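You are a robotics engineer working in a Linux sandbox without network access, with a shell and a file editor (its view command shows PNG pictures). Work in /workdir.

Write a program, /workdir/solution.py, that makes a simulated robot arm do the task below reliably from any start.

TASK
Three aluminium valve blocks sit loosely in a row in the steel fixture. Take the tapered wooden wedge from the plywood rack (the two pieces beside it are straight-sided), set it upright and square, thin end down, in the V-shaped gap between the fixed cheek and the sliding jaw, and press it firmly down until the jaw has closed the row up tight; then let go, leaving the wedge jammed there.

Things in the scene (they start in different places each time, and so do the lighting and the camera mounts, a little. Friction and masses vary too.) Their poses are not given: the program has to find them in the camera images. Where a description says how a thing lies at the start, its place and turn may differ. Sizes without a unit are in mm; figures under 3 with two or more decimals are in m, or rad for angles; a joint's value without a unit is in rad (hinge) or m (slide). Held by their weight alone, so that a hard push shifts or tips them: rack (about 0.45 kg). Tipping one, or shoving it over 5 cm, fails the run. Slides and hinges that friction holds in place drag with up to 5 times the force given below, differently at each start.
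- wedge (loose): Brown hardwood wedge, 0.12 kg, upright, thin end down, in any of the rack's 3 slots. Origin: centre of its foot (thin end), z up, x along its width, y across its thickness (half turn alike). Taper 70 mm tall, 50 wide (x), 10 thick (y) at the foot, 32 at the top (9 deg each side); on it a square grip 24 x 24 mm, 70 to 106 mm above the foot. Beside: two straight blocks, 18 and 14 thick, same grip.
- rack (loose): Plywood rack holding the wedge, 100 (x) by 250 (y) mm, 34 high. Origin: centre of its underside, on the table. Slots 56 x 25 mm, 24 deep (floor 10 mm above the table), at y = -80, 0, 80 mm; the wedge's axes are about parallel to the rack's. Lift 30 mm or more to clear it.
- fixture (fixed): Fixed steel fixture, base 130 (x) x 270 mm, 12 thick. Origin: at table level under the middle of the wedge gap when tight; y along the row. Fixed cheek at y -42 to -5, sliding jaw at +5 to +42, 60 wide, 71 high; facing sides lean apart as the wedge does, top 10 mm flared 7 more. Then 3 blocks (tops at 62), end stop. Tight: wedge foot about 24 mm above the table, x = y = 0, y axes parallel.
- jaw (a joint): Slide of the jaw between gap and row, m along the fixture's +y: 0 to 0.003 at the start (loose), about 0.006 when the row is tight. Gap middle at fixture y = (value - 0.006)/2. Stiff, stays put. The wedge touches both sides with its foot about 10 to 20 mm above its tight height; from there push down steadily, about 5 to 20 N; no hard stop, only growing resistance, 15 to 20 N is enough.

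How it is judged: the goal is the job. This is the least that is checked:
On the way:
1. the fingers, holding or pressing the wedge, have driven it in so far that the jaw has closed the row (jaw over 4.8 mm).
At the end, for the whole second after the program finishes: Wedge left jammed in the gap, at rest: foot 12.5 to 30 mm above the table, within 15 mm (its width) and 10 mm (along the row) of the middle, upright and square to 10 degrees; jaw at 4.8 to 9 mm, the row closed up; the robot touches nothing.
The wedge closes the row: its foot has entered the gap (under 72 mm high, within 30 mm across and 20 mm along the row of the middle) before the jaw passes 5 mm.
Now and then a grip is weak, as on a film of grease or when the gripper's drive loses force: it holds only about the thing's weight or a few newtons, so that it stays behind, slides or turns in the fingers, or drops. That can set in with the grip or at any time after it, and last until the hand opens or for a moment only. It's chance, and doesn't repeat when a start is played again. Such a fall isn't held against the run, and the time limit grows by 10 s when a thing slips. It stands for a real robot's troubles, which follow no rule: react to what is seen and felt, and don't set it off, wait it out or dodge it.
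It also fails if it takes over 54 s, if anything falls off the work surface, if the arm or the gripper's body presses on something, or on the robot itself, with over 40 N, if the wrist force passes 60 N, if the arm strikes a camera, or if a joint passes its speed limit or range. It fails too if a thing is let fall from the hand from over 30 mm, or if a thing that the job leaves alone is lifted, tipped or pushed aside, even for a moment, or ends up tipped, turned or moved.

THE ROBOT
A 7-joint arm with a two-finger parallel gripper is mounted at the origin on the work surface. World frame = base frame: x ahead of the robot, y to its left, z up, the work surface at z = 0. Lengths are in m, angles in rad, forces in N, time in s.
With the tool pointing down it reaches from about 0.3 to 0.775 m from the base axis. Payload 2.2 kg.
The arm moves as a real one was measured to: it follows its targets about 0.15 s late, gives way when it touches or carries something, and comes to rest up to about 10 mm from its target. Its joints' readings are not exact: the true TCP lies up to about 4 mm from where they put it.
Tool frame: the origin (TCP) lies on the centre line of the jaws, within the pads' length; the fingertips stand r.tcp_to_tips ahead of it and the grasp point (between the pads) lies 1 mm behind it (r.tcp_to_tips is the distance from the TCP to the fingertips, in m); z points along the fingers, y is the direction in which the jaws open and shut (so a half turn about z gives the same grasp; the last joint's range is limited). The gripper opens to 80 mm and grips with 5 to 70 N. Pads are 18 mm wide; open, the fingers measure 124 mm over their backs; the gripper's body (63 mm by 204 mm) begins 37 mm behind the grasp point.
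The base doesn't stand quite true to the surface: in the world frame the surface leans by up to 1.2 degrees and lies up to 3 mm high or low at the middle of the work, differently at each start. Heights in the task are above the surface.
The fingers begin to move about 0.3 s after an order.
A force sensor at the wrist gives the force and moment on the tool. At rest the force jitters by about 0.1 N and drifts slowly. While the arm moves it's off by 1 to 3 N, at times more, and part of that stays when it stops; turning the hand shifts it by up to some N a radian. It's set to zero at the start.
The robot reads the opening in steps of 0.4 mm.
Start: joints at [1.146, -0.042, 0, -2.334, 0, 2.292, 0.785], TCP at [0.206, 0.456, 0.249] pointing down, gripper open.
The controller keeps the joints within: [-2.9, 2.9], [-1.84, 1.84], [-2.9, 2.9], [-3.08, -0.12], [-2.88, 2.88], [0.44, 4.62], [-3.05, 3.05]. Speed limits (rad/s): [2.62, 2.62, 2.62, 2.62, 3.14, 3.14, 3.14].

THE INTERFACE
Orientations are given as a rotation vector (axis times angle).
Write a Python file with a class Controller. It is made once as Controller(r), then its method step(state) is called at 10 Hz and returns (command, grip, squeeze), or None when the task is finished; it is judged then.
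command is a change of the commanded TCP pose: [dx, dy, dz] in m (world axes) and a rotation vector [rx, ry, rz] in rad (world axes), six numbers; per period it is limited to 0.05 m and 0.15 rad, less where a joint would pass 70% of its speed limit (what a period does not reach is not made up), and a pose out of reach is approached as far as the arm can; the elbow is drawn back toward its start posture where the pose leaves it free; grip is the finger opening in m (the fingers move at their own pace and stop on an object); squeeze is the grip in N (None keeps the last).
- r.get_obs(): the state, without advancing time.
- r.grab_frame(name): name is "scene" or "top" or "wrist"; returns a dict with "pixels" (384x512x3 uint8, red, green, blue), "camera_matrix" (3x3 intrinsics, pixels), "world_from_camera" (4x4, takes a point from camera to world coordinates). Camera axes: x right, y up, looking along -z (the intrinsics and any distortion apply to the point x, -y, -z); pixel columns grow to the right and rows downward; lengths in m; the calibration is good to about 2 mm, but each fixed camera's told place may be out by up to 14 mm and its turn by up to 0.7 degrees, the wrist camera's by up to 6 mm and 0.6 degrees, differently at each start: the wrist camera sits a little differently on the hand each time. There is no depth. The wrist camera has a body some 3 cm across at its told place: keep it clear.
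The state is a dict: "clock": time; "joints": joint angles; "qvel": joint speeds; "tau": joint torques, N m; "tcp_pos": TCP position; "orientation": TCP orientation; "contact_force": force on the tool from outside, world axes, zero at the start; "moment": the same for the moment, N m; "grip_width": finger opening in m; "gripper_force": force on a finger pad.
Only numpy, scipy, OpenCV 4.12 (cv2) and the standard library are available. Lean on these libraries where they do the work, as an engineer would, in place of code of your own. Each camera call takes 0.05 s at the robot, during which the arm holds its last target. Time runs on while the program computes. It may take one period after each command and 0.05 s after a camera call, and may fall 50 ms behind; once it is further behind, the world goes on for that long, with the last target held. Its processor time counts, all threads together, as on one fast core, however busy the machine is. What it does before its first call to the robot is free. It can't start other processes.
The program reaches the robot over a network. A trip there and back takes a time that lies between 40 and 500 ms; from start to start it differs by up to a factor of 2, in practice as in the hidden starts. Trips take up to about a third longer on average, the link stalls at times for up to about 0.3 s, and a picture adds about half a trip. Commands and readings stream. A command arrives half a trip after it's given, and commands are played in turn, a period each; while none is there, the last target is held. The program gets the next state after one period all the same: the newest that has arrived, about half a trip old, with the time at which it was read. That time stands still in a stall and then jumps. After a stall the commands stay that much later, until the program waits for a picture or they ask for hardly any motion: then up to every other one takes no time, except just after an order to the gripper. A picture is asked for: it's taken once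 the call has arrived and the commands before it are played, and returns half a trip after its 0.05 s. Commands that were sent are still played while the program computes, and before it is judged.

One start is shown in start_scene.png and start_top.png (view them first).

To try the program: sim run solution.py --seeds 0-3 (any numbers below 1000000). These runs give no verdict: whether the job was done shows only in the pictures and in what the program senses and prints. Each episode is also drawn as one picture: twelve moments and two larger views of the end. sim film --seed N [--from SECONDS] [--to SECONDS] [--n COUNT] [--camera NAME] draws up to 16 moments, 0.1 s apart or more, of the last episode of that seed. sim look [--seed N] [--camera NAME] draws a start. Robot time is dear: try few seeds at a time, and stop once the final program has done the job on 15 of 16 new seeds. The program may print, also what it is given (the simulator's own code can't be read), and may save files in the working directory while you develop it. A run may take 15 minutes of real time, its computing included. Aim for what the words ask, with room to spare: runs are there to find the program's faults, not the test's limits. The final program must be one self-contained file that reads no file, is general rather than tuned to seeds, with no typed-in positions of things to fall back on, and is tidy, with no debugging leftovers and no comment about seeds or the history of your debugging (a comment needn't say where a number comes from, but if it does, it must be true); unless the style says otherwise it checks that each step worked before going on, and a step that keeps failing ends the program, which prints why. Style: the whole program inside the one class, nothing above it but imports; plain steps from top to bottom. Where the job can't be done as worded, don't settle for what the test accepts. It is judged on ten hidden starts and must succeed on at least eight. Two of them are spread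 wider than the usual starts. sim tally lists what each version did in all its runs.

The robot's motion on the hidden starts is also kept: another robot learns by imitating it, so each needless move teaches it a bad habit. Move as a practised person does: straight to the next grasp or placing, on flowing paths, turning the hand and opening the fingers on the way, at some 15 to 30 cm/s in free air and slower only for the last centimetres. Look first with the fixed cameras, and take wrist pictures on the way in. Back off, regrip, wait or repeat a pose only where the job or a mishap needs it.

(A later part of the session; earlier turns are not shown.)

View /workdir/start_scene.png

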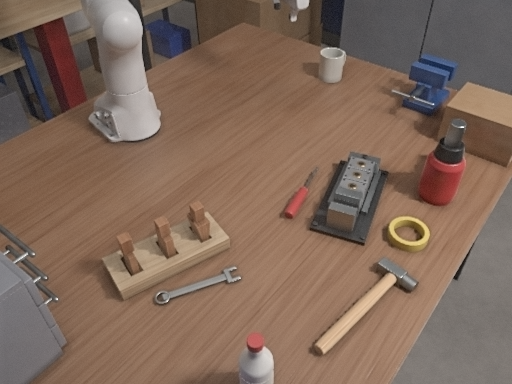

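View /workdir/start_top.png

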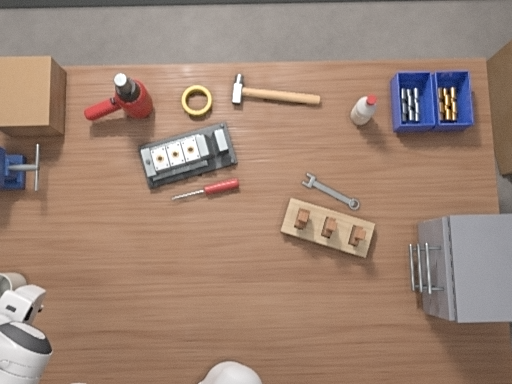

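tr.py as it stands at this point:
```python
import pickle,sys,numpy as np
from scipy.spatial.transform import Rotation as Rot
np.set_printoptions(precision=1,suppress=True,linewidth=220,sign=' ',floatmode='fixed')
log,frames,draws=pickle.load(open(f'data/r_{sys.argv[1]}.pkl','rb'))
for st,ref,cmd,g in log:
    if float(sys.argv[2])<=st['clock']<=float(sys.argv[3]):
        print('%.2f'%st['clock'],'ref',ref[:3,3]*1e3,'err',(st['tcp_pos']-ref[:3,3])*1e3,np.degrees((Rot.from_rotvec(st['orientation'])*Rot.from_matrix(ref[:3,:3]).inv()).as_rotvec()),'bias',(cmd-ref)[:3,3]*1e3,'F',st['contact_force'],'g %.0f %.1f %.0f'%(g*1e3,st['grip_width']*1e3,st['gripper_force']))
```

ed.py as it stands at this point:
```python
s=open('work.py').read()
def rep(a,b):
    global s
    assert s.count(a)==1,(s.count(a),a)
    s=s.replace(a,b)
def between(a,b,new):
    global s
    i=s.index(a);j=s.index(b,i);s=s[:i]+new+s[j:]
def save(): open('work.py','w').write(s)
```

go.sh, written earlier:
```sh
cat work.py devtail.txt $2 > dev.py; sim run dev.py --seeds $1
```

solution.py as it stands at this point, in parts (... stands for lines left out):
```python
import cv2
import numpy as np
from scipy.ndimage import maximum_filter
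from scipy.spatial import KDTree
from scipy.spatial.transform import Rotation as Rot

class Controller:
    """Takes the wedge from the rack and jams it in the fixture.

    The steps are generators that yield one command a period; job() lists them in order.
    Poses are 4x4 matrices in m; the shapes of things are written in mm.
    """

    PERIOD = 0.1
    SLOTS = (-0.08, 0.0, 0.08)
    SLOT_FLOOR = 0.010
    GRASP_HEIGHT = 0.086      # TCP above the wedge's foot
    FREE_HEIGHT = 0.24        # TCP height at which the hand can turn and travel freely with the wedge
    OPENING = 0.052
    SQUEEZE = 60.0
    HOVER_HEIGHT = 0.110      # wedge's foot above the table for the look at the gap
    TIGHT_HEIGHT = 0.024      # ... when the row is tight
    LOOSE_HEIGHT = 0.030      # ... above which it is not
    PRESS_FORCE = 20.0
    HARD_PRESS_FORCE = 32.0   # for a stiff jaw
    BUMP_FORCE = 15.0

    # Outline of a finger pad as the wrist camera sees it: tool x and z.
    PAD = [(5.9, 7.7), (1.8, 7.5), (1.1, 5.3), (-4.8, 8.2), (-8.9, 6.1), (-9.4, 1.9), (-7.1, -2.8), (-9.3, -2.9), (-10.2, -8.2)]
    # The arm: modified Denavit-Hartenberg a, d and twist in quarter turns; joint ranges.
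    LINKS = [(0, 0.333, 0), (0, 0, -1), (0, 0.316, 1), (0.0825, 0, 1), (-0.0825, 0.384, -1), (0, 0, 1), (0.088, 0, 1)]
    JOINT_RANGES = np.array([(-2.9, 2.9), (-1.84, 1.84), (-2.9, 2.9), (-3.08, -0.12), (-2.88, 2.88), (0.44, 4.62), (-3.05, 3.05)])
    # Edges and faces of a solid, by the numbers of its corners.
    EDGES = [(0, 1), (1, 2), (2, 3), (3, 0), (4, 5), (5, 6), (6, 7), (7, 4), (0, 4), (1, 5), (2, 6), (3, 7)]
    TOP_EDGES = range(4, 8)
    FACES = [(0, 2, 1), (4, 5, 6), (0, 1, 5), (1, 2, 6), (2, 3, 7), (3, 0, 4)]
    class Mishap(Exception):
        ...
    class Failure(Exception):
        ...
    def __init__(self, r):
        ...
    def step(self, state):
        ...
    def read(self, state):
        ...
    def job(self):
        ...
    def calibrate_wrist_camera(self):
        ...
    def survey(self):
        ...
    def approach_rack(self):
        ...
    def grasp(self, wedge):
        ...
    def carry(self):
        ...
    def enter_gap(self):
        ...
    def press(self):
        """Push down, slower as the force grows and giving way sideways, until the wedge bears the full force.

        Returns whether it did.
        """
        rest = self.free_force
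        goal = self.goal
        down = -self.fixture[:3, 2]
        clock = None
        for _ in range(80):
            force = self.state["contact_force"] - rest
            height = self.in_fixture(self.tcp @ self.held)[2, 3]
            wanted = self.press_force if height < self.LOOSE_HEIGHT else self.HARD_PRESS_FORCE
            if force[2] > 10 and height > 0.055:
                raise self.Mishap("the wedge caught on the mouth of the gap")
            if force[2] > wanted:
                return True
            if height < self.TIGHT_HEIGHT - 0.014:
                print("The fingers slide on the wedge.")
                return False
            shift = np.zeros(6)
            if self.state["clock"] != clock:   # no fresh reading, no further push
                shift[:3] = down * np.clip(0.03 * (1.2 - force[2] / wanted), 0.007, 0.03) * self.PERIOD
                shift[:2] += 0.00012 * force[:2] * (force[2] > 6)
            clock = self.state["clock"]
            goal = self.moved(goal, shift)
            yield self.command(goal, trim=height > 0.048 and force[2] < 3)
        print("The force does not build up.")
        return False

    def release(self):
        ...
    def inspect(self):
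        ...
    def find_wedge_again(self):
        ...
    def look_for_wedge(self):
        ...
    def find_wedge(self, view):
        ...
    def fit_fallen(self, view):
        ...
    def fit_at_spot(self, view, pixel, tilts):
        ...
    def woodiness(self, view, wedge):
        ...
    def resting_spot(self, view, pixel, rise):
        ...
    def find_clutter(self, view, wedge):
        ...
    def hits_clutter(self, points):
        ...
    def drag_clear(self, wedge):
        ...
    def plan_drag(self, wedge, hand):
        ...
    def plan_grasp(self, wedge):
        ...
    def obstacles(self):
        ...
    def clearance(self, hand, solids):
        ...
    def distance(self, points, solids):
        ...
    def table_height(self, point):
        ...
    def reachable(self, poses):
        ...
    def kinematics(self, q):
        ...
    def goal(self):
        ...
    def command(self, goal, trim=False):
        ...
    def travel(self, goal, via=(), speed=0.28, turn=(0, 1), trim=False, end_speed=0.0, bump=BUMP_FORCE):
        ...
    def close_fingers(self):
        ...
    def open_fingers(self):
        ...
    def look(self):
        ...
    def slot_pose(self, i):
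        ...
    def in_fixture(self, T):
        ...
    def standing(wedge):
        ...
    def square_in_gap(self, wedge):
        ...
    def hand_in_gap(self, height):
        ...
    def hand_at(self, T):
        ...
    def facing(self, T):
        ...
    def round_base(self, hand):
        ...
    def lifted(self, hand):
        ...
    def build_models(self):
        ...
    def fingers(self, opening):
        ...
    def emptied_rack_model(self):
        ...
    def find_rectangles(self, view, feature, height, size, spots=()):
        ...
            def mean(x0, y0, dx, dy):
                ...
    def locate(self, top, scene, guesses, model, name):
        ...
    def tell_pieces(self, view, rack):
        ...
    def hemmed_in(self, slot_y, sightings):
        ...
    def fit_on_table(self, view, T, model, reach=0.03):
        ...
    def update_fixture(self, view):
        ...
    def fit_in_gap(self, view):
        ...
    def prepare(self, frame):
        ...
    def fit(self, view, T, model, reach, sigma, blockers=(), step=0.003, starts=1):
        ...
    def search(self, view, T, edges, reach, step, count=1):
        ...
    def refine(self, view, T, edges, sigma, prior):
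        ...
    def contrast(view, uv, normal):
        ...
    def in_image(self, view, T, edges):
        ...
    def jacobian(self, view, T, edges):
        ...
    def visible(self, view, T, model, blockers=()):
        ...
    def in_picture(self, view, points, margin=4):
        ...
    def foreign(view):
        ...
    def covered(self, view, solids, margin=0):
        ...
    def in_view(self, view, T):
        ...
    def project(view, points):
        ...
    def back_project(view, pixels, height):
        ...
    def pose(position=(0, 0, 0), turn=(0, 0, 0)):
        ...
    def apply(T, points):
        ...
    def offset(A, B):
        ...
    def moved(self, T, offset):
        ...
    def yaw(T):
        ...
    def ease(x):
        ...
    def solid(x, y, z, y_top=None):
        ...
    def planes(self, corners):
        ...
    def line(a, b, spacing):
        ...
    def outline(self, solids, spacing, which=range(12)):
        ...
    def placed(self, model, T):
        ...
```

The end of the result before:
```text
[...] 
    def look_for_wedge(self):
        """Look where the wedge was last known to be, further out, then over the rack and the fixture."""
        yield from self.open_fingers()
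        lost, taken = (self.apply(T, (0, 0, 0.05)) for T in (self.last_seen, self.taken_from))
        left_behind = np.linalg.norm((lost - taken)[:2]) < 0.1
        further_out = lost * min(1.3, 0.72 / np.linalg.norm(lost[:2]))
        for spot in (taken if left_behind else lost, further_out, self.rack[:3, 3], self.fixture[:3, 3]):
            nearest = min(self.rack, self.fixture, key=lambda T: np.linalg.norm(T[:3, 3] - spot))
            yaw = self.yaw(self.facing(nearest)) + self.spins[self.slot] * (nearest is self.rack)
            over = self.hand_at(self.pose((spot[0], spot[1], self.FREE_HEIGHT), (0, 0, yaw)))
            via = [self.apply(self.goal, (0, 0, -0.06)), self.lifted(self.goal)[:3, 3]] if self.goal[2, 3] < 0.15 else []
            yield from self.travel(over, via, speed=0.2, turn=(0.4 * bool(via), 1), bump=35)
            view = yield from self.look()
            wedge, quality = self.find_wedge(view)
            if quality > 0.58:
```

```bash
cd /workdir; cat > fin.sh <<'E'
grep -v '#DEV' work.py | cat -s | sed 's/^class Controller:/\nclass Controller:/' > solution.py
E
bash fin.sh; grep -n "note\|cnt" solution.py; sim run solution.py --seeds 100-107
```

```text
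seed 100: ran (19.83 s, 0.47 s of it while the program computed)
  peaks (forces smoothed over 0.04 s; joint_speed as a share of its limit): {'wrist_N': 28.45, 'joint_speed': 0.33}
  printed:
    The wedge is jammed in the gap, its foot 24 mm above the table.
seed 101: ran (18.8 s, 0.53 s of it while the program computed)
  peaks (forces smoothed over 0.04 s; joint_speed as a share of its limit): {'wrist_N': 24.72, 'joint_speed': 0.32}
  printed:
    The wedge is jammed in the gap, its foot 19 mm above the table.
seed 102: ran (18.15 s, 0.47 s of it while the program computed)
  peaks (forces smoothed over 0.04 s; joint_speed as a share of its limit): {'wrist_N': 39.89, 'joint_speed': 0.4}
  printed:
    The wedge is jammed in the gap, its foot 22 mm above the table.
seed 103: ran (18.75 s, 0.56 s of it while the program computed)
  peaks (forces smoothed over 0.04 s; joint_speed as a share of its limit): {'wrist_N': 27.9, 'joint_speed': 0.28}
  printed:
    The wedge is jammed in the gap, its foot 23 mm above the table.
seed 104: ran (17.4 s, 0.46 s of it while the program computed)
  peaks (forces smoothed over 0.04 s; joint_speed as a share of its limit): {'wrist_N': 25.27, 'joint_speed': 0.28}
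  printed:
    The wedge is jammed in the gap, its foot 20 mm above the table.
seed 105: ran (17.71 s, 0.49 s of it while the program computed)
  peaks (forces smoothed over 0.04 s; joint_speed as a share of its limit): {'wrist_N': 27.31, 'joint_speed': 0.28}
  printed:
    The wedge is jammed in the gap, its foot 25 mm above the table.
seed 106: ran (16.87 s, 0.47 s of it while the program computed)
  peaks (forces smoothed over 0.04 s; joint_speed as a share of its limit): {'wrist_N': 28.79, 'joint_speed': 0.25}
  printed:
    The wedge is jammed in the gap, its foot 23 mm above the table.
seed 107: ran (17.1 s, 0.47 s of it while the program computed)
  peaks (forces smoothed over 0.04 s; joint_speed as a share of its limit): {'wrist_N': 24.52, 'joint_speed': 0.26}
  printed:
    The wedge is jammed in the gap, its foot 21 mm above the table.
seed 100 drawn, picture: /workdir/pics/film_55_100.png
seed 101 drawn, picture: /workdir/pics/film_55_101.png
seed 102 drawn, picture: /workdir/pics/film_55_102.png
seed 103 drawn, picture: /workdir/pics/film_55_103.png
seed 104 drawn, picture: /workdir/pics/film_55_104.png
seed 105 drawn, picture: /workdir/pics/film_55_105.png
seed 106 drawn, picture: /workdir/pics/film_55_106.png
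seed 107 drawn, picture: /workdir/pics/film_55_107.png
8 run
```

```bash
cd /workdir; cat > ends.py <<'E'
import sys,cv2,numpy as np
ims=[cv2.resize(cv2.imread(f)[675:],None,fx=.8,fy=.8,interpolation=cv2.INTER_AREA) for f in sys.argv[1:]]
cv2.imwrite('m1.png',np.vstack([np.hstack(ims[i:i+2]) for i in range(0,len(ims),2)]))
E
python3 ends.py pics/film_55_10?.png; bash go.sh 102 | tee o.txt; python3 tr.py $(grep key o.txt | awk '{print $2}') 11.5 15.5
```

View /workdir/m1.png

```text
seed 102: ran (18.38 s, 0.55 s of it while the program computed)
  peaks (forces smoothed over 0.04 s; joint_speed as a share of its limit): {'wrist_N': 41.13, 'joint_speed': 0.4}
  printed:
    0.0 mount 0.84 [-3.141  0.293 -5.997]
    0.0 fixture [0.772 0.68 ] 0.73 [ 0.428  0.142 -0.14 ]
    0.0 rack [0.719 0.351 0.291] 0.65 [ 0.462 -0.21   0.282]
    0.0 votes [-0.104 -0.103  0.013] [0. 0. 0.]
    5.3 look [-5.725  1.32   1.236 -5.079 11.248 -9.985]
    5.3 wrist votes [-0.03  -0.177  0.049] 0.70 [ 0.458 -0.215 -0.002] [-3.623 -5.188 -2.037]
    8.0 grasped 0.02 59.47 [ 1.151 -1.633 -0.146]
    10.5 look [  0.316  -3.181  -0.721   5.524 -20.47   22.523]
    10.5 held? 0.70 0.70
    10.5 held 0.70 [-0.724 -0.102 -1.802 -5.989 -1.139 -0.79 ]
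    10.5 fixture 0.78 [ 4.096 -4.514 -0.569] [ 0.671 -0.106  0.13 ]
       press n=23 [(75.4, -0.5), (56.5, -1.6), (52.3, 0.0), (45.7, -0.2), (38.5, 1.2), (30.8, 2.5), (24.7, 9.5), (24.2, 17.2)] end [ 4.349  0.191 23.496] [-6.996 -1.484 23.385]
    16.8 look [ 10.693   2.027  -1.165  -2.374 -29.841   0.493]
    16.8 fixture 0.78 [-0.319  0.188 -0.968] [ 0.262 -0.264 -0.168]
    16.8 inspect 0.70 [ 5.492 -0.084 23.644] [-0.468 -0.484  0.185]
    The wedge is jammed in the gap, its foot 24 mm above the table.
    key 6816
seed 102 drawn, picture: /workdir/pics/film_56_102.png
1 run
11.54 ref [ 430.4  130.1  137.3] err [-4.7 -5.3 38.3] [-0.7  0.9 -0.6] bias [ 4.9 -0.6 -0.8] F [ 1.1  0.4 -0.4] g 0 23.8 59
11.69 ref [ 430.4  130.1  134.3] err [-4.4 -4.9 28.2] [-0.5  1.4 -0.7] bias [ 5.1 -0.4 -0.8] F [-0.4  0.3 -1.2] g 0 23.8 59
11.73 ref [ 430.4  130.2  131.3] err [-4.4 -4.4 27.7] [-0.5  1.5 -0.6] bias [ 5.3 -0.2 -0.8] F [-0.1  0.4 -1.7] g 0 23.8 59
11.73 ref [ 430.4  130.2  131.3] err [-4.4 -4.4 27.7] [-0.5  1.5 -0.6] bias [ 5.5  0.0 -0.8] F [-0.1  0.4 -1.7] g 0 23.8 59
11.97 ref [ 430.4  130.2  128.3] err [-3.0 -1.6 15.4] [-0.3  1.5 -0.2] bias [ 5.8  0.1 -0.8] F [ 0.3  0.8 -2.4] g 0 23.8 59
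12.07 ref [ 430.4  130.3  125.3] err [-2.4 -1.4 15.2] [-0.3  1.5 -0.1] bias [ 6.2  0.2 -0.8] F [ 0.2  1.7 -1.4] g 0 23.8 59
12.19 ref [ 430.4  130.3  122.3] err [-1.7 -1.3 17.2] [-0.3  1.5 -0.1] bias [ 6.4  0.4 -0.8] F [ 0.6  0.4 -0.9] g 0 23.8 59
12.28 ref [ 430.4  130.3  119.3] err [-1.5 -1.4 20.2] [-0.3  1.4 -0.1] bias [ 6.5  0.6 -0.8] F [ 0.0  0.6 -0.7] g 0 23.8 59
12.38 ref [ 430.4  130.4  116.3] err [-1.1 -1.3 21.9] [-0.3  1.4 -0.1] bias [ 6.5  0.7 -0.8] F [ 0.3  0.2 -0.5] g 0 23.8 59
12.49 ref [ 430.4  130.4  113.3] err [-0.9 -1.0 21.8] [-0.2  1.3 -0.0] bias [ 6.5  0.7 -0.8] F [ 0.7  0.6 -0.3] g 0 23.8 59
12.57 ref [ 430.4  130.4  110.3] err [-0.8 -0.7 22.6] [-0.2  1.3 -0.0] bias [ 6.5  0.7 -0.8] F [-0.2  0.6 -1.0] g 0 23.8 59
12.68 ref [ 430.5  130.5  107.3] err [-0.3 -0.4 23.4] [-0.2  1.2  0.0] bias [ 6.5  0.7 -0.8] F [-0.1  0.9 -0.6] g 0 23.8 59
12.76 ref [ 430.5  130.5  104.3] err [ 0.2 -0.3 24.9] [-0.1  1.0  0.0] bias [ 6.5  0.7 -0.8] F [ 0.3 -0.2 -0.9] g 0 23.8 59
12.89 ref [ 430.5  130.5  101.3] err [ 1.3 -0.0 24.5] [-0.1  0.8  0.1] bias [ 6.5  0.7 -0.8] F [ 0.4  0.2  0.5] g 0 23.8 59
12.99 ref [ 430.5  130.6   98.3] err [  2.1   0.1  24.8] [-0.1  0.5 -0.1] bias [ 6.5  0.7 -0.8] F [-0.1  0.2  0.9] g 0 23.8 59
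13.09 ref [ 430.5  130.6   95.3] err [  2.7   0.3  25.4] [-0.0  0.4 -0.1] bias [ 6.5  0.7 -0.8] F [ 0.3  0.5  0.8] g 0 23.8 59
13.19 ref [ 430.5  130.6   92.3] err [  3.0   0.5  25.8] [-0.0  0.3 -0.1] bias [ 6.5  0.7 -0.8] F [-0.0  0.7  1.8] g 0 23.8 59
13.29 ref [ 430.5  130.7   89.3] err [  3.2   0.8  26.2] [ 0.0  0.2 -0.1] bias [ 6.5  0.7 -0.8] F [ 0.6  0.8  2.4] g 0 23.8 59
13.38 ref [ 430.5  130.7   86.3] err [  3.3   1.0  26.9] [ 0.1  0.1 -0.2] bias [ 6.5  0.7 -0.8] F [ 0.2  0.7  2.1] g 0 23.8 59
13.48 ref [ 430.2  130.6   84.1] err [  3.9   0.9  27.9] [ 0.1  0.0 -0.2] bias [ 6.5  0.7 -0.8] F [-2.3 -0.8  8.8] g 0 23.8 59
13.54 ref [ 429.8  130.6   82.3] err [  4.4   0.9  29.7] [ 0.1  0.0 -0.2] bias [ 6.5  0.7 -0.8] F [-3.5 -0.6 11.1] g 0 23.8 59
13.67 ref [ 429.3  130.5   80.8] err [  4.8   0.9  31.1] [ 0.1 -0.1 -0.3] bias [ 6.5  0.7 -0.8] F [-3.3 -0.7 12.9] g 0 23.8 59
13.78 ref [ 428.8  130.4   79.7] err [  5.4   0.9  31.8] [ 0.1 -0.3 -0.3] bias [ 6.5  0.7 -0.8] F [-4.5 -1.2 16.5] g 0 23.8 59
13.89 ref [ 430.1  130.5   86.5] err [  4.1   0.4  24.3] [ 0.1 -0.3 -0.2] bias [ 6.5  0.7 -0.8] F [-6.8 -1.4 22.6] g 0 23.8 60
13.97 ref [ 432.6  130.7   98.7] err [  1.6   0.1  11.9] [ 0.0 -0.2 -0.1] bias [ 6.5  0.7 -0.8] F [-6.4 -2.5 24.8] g 0 23.8 60
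14.07 ref [ 434.2  130.9  106.8] err [-0.0 -0.1  3.7] [-0.0 -0.1  0.0] bias [ 6.5  0.7 -0.8] F [-8.7 -2.8 28.9] g 0 23.8 60
14.18 ref [ 434.2  130.9  106.8] err [-0.0 -0.1  3.6] [-0.0 -0.1  0.0] bias [ 6.5  0.7 -0.8] F [-9.5 -3.1 32.1] g 52 23.8 60
14.28 ref [ 434.2  130.9  106.8] err [-0.0 -0.1  3.6] [-0.0 -0.2  0.0] bias [ 6.5  0.7 -0.8] F [-10.7  -2.9  35.7] g 52 23.8 60
14.38 ref [ 434.2  130.9  106.8] err [-0.1 -0.1  3.5] [-0.0 -0.2  0.0] bias [ 6.5  0.7 -0.8] F [-11.6  -3.6  39.0] g 52 23.8 60
14.47 ref [ 434.2  130.9  106.8] err [-0.1 -0.1  3.5] [-0.0 -0.3  0.0] bias [ 6.5  0.7 -0.8] F [-11.4  -3.7  38.7] g 52 23.8 60
14.58 ref [ 434.2  130.9  106.8] err [ 0.0 -0.1  3.7] [-0.0 -0.3  0.0] bias [ 6.5  0.7 -0.8] F [-7.8 -2.3 29.0] g 52 23.8 60
14.69 ref [ 434.2  130.9  106.8] err [ 0.2 -0.1  3.9] [-0.0 -0.4  0.0] bias [ 6.5  0.7 -0.8] F [-6.5 -1.4 17.4] g 52 23.8 60
14.78 ref [ 434.2  130.9  106.8] err [ 0.3 -0.1  4.0] [-0.0 -0.4  0.0] bias [ 6.5  0.7 -0.8] F [-6.6 -1.5 12.4] g 52 23.8 60
14.89 ref [ 434.2  130.9  106.8] err [ 0.3 -0.1  4.0] [-0.0 -0.4  0.0] bias [ 6.5  0.7 -0.8] F [-6.8 -1.5 12.4] g 52 23.8 60
14.97 ref [ 434.2  130.9  106.8] err [ 0.3 -0.1  4.0] [-0.1 -0.4  0.0] bias [ 6.5  0.7 -0.8] F [-6.8 -1.3 12.1] g 52 23.8 60
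15.09 ref [ 434.2  130.9  107.3] err [ 0.4 -0.3  2.8] [-0.1 -0.3  0.0] bias [ 6.5  0.7 -0.8] F [ 0.4  0.5  0.0] g 52 29.9 0
15.18 ref [ 434.2  130.8  110.9] err [ 0.5 -0.4 -1.7] [-0.1 -0.2 -0.0] bias [ 6.5  0.7 -0.8] F [ 0.2  0.2  0.0] g 52 38.6 0
15.29 ref [ 434.1  130.6  119.5] err [  0.9  -0.2 -10.9] [-0.1 -0.2 -0.0] bias [ 6.5  0.7 -0.8] F [ 0.0  0.3  0.0] g 52 48.8 0
15.38 ref [ 434.0  130.3  133.6] err [  1.2   0.1 -25.0] [-0.1 -0.2 -0.0] bias [ 6.5  0.7 -0.8] F [-0.4  0.0  0.1] g 52 51.4 0
15.45 ref [ 433.9  130.0  150.1] err [  1.4   0.5 -41.4] [-0.2 -0.2 -0.0] bias [ 6.5  0.7 -0.8] F [ 0.0 -0.0  0.0] g 52 51.8 0
```

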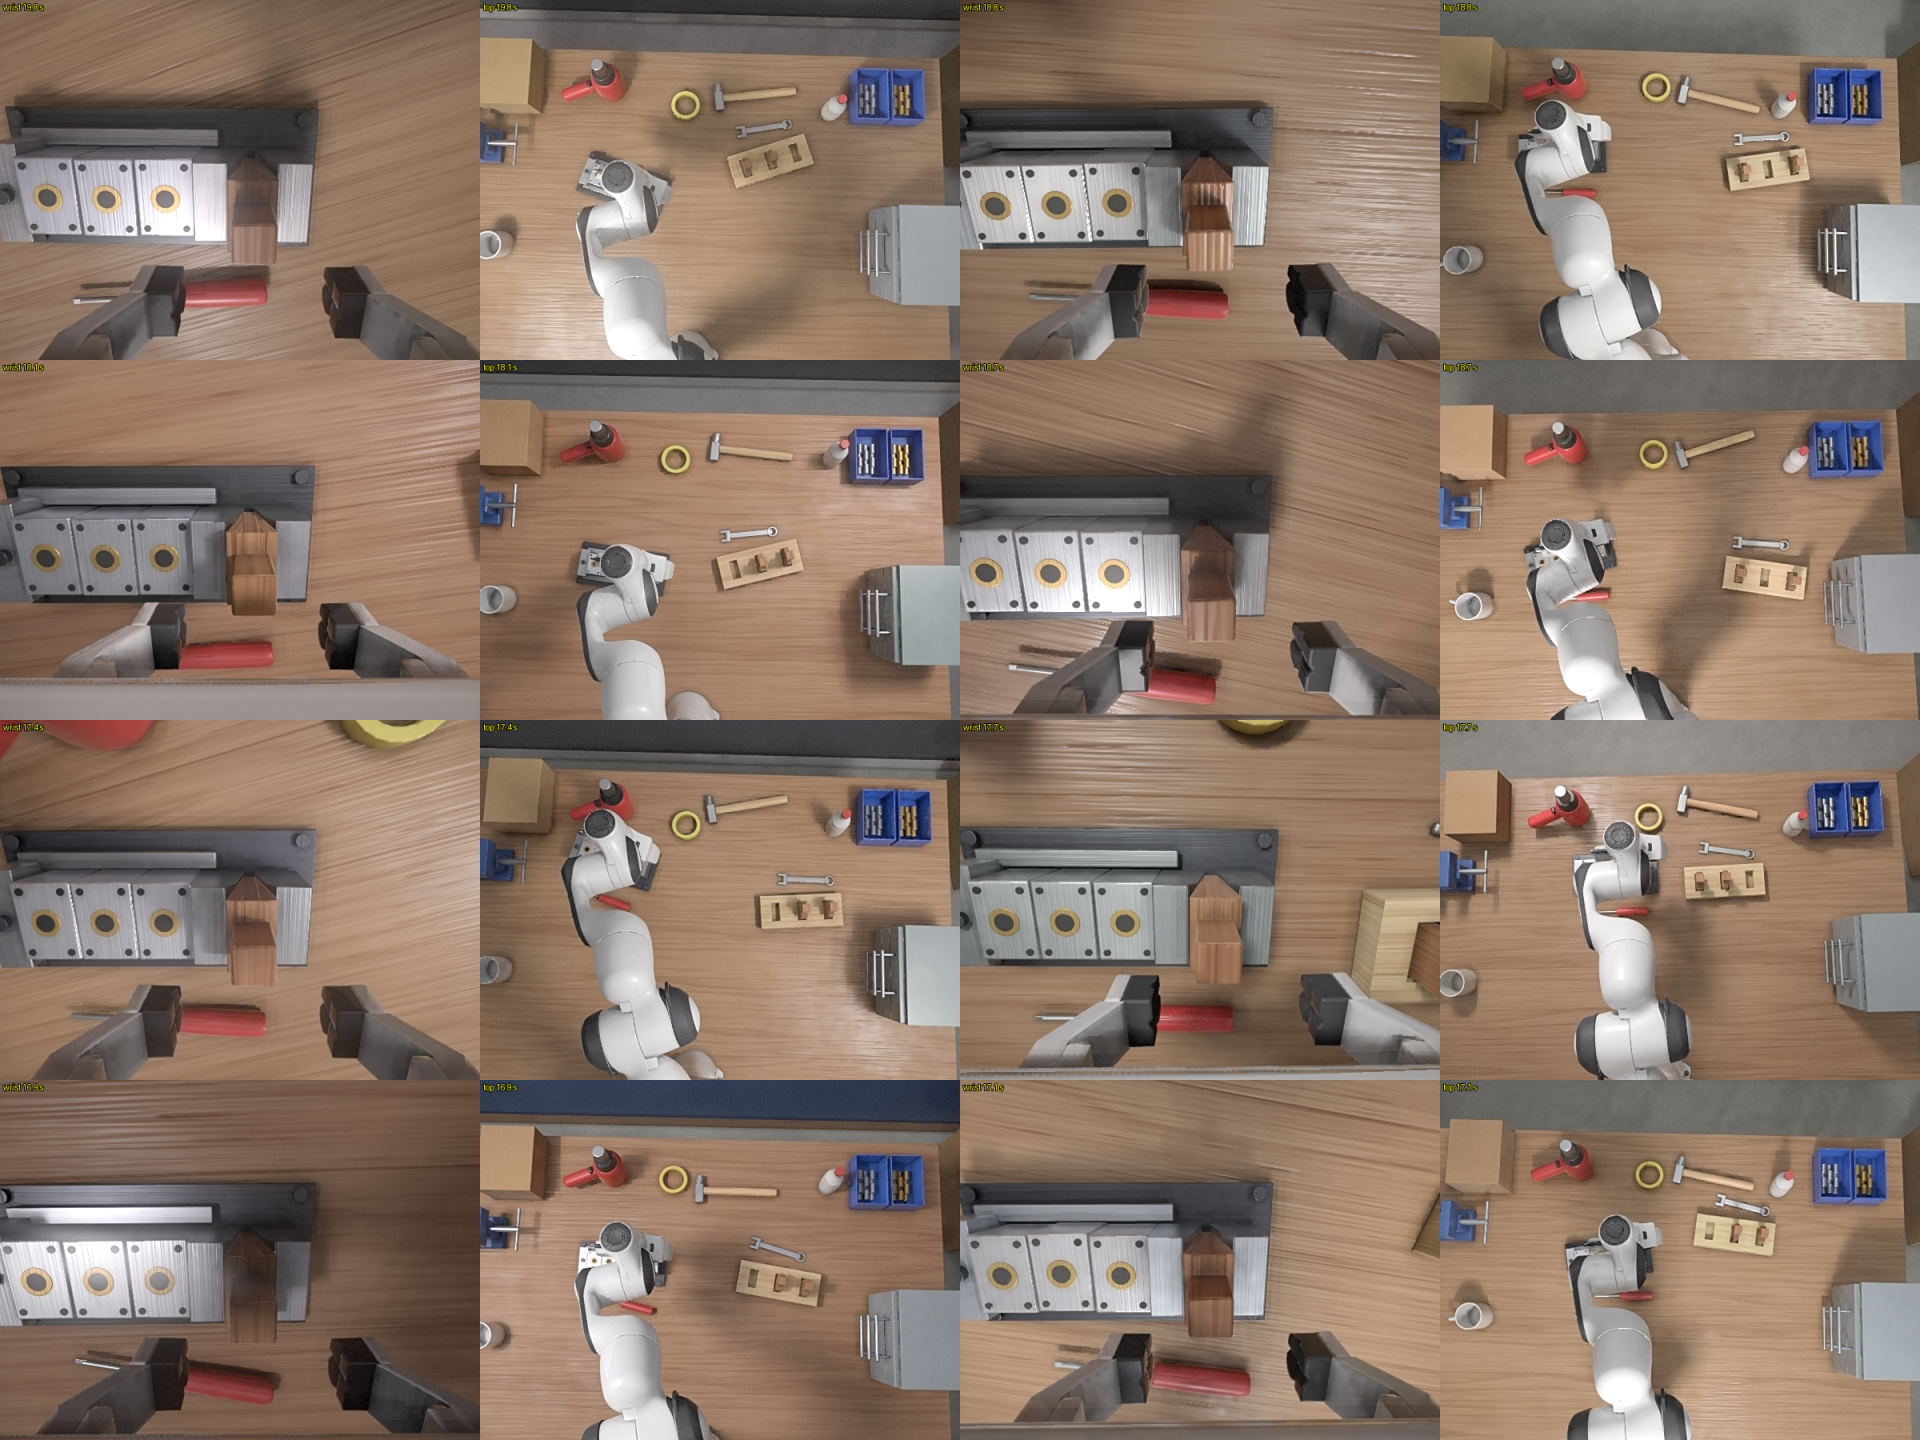

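```bash
cd /workdir; python3 - <<'E'
from ed import *
rep('''            wanted = self.press_force if height < self.LOOSE_HEIGHT else self.HARD_PRESS_FORCE
''','''            stiff_jaw = height > self.LOOSE_HEIGHT and force[2] > 12
            wanted = self.HARD_PRESS_FORCE if stiff_jaw else self.press_force
''')
rep('''            shift = np.zeros(6)
''','''            # Commands still on their way will add to the force, so they mustn't run far ahead of the hand.
            lead = (goal - self.tcp)[:3, 3] @ down if height < 0.048 else 0
            speed = min(0.03 * (1.2 - force[2] / wanted), 4 * (wanted / self.ARM_STIFFNESS - lead))
            shift = np.zeros(6)
''')
rep("np.clip(0.03 * (1.2 - force[2] / wanted), 0.007, 0.03)","np.clip(speed, 0.008, 0.03)")
rep('''    BUMP_FORCE = 15.0
''','''    BUMP_FORCE = 15.0
    ARM_STIFFNESS = 900.0     # N/m, roughly, in pushing down
''')
save()
E
bash fin.sh; sim run solution.py --seeds 102 | grep -v drawn; sim run solution.py --seeds 200-207 | grep -vE "drawn|printed"
```

```text
seed 102: ran (18.67 s, 0.52 s of it while the program computed)
  peaks (forces smoothed over 0.04 s; joint_speed as a share of its limit): {'wrist_N': 32.22, 'joint_speed': 0.4}
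  printed:
    The wedge is jammed in the gap, its foot 25 mm above the table.
1 run
seed 200: ran (16.78 s, 0.47 s of it while the program computed)
  peaks (forces smoothed over 0.04 s; joint_speed as a share of its limit): {'wrist_N': 22.88, 'joint_speed': 0.24}
    The wedge is jammed in the gap, its foot 25 mm above the table.
seed 201: ran (16.37 s, 0.53 s of it while the program computed)
  peaks (forces smoothed over 0.04 s; joint_speed as a share of its limit): {'wrist_N': 20.0, 'joint_speed': 0.23}
    The wedge is jammed in the gap, its foot 22 mm above the table.
seed 202: ran (17.6 s, 0.37 s of it while the program computed)
  peaks (forces smoothed over 0.04 s; joint_speed as a share of its limit): {'wrist_N': 25.94, 'joint_speed': 0.26}
    The wedge is jammed in the gap, its foot 22 mm above the table.
seed 203: ran (18.67 s, 0.54 s of it while the program computed)
  peaks (forces smoothed over 0.04 s; joint_speed as a share of its limit): {'wrist_N': 24.89, 'joint_speed': 0.26}
    The wedge is jammed in the gap, its foot 23 mm above the table.
seed 204: ran (24.29 s, 0.53 s of it while the program computed)
  peaks (forces smoothed over 0.04 s; joint_speed as a share of its limit): {'wrist_N': 24.32, 'joint_speed': 0.33}
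    Mishap: the wedge slipped out of the fingers
    The wedge is jammed in the gap, its foot 27 mm above the table.
seed 205: ran (17.81 s, 0.54 s of it while the program computed)
  peaks (forces smoothed over 0.04 s; joint_speed as a share of its limit): {'wrist_N': 24.14, 'joint_speed': 0.33}
    The wedge is jammed in the gap, its foot 23 mm above the table.
seed 206: ran (18.52 s, 0.52 s of it while the program computed)
  peaks (forces smoothed over 0.04 s; joint_speed as a share of its limit): {'wrist_N': 29.29, 'joint_speed': 0.3}
    The wedge is jammed in the gap, its foot 24 mm above the table.
seed 207: ran (19.62 s, 0.48 s of it while the program computed)
  peaks (forces smoothed over 0.04 s; joint_speed as a share of its limit): {'wrist_N': 24.22, 'joint_speed': 0.28}
    The wedge is jammed in the gap, its foot 24 mm above the table.
8 run
```

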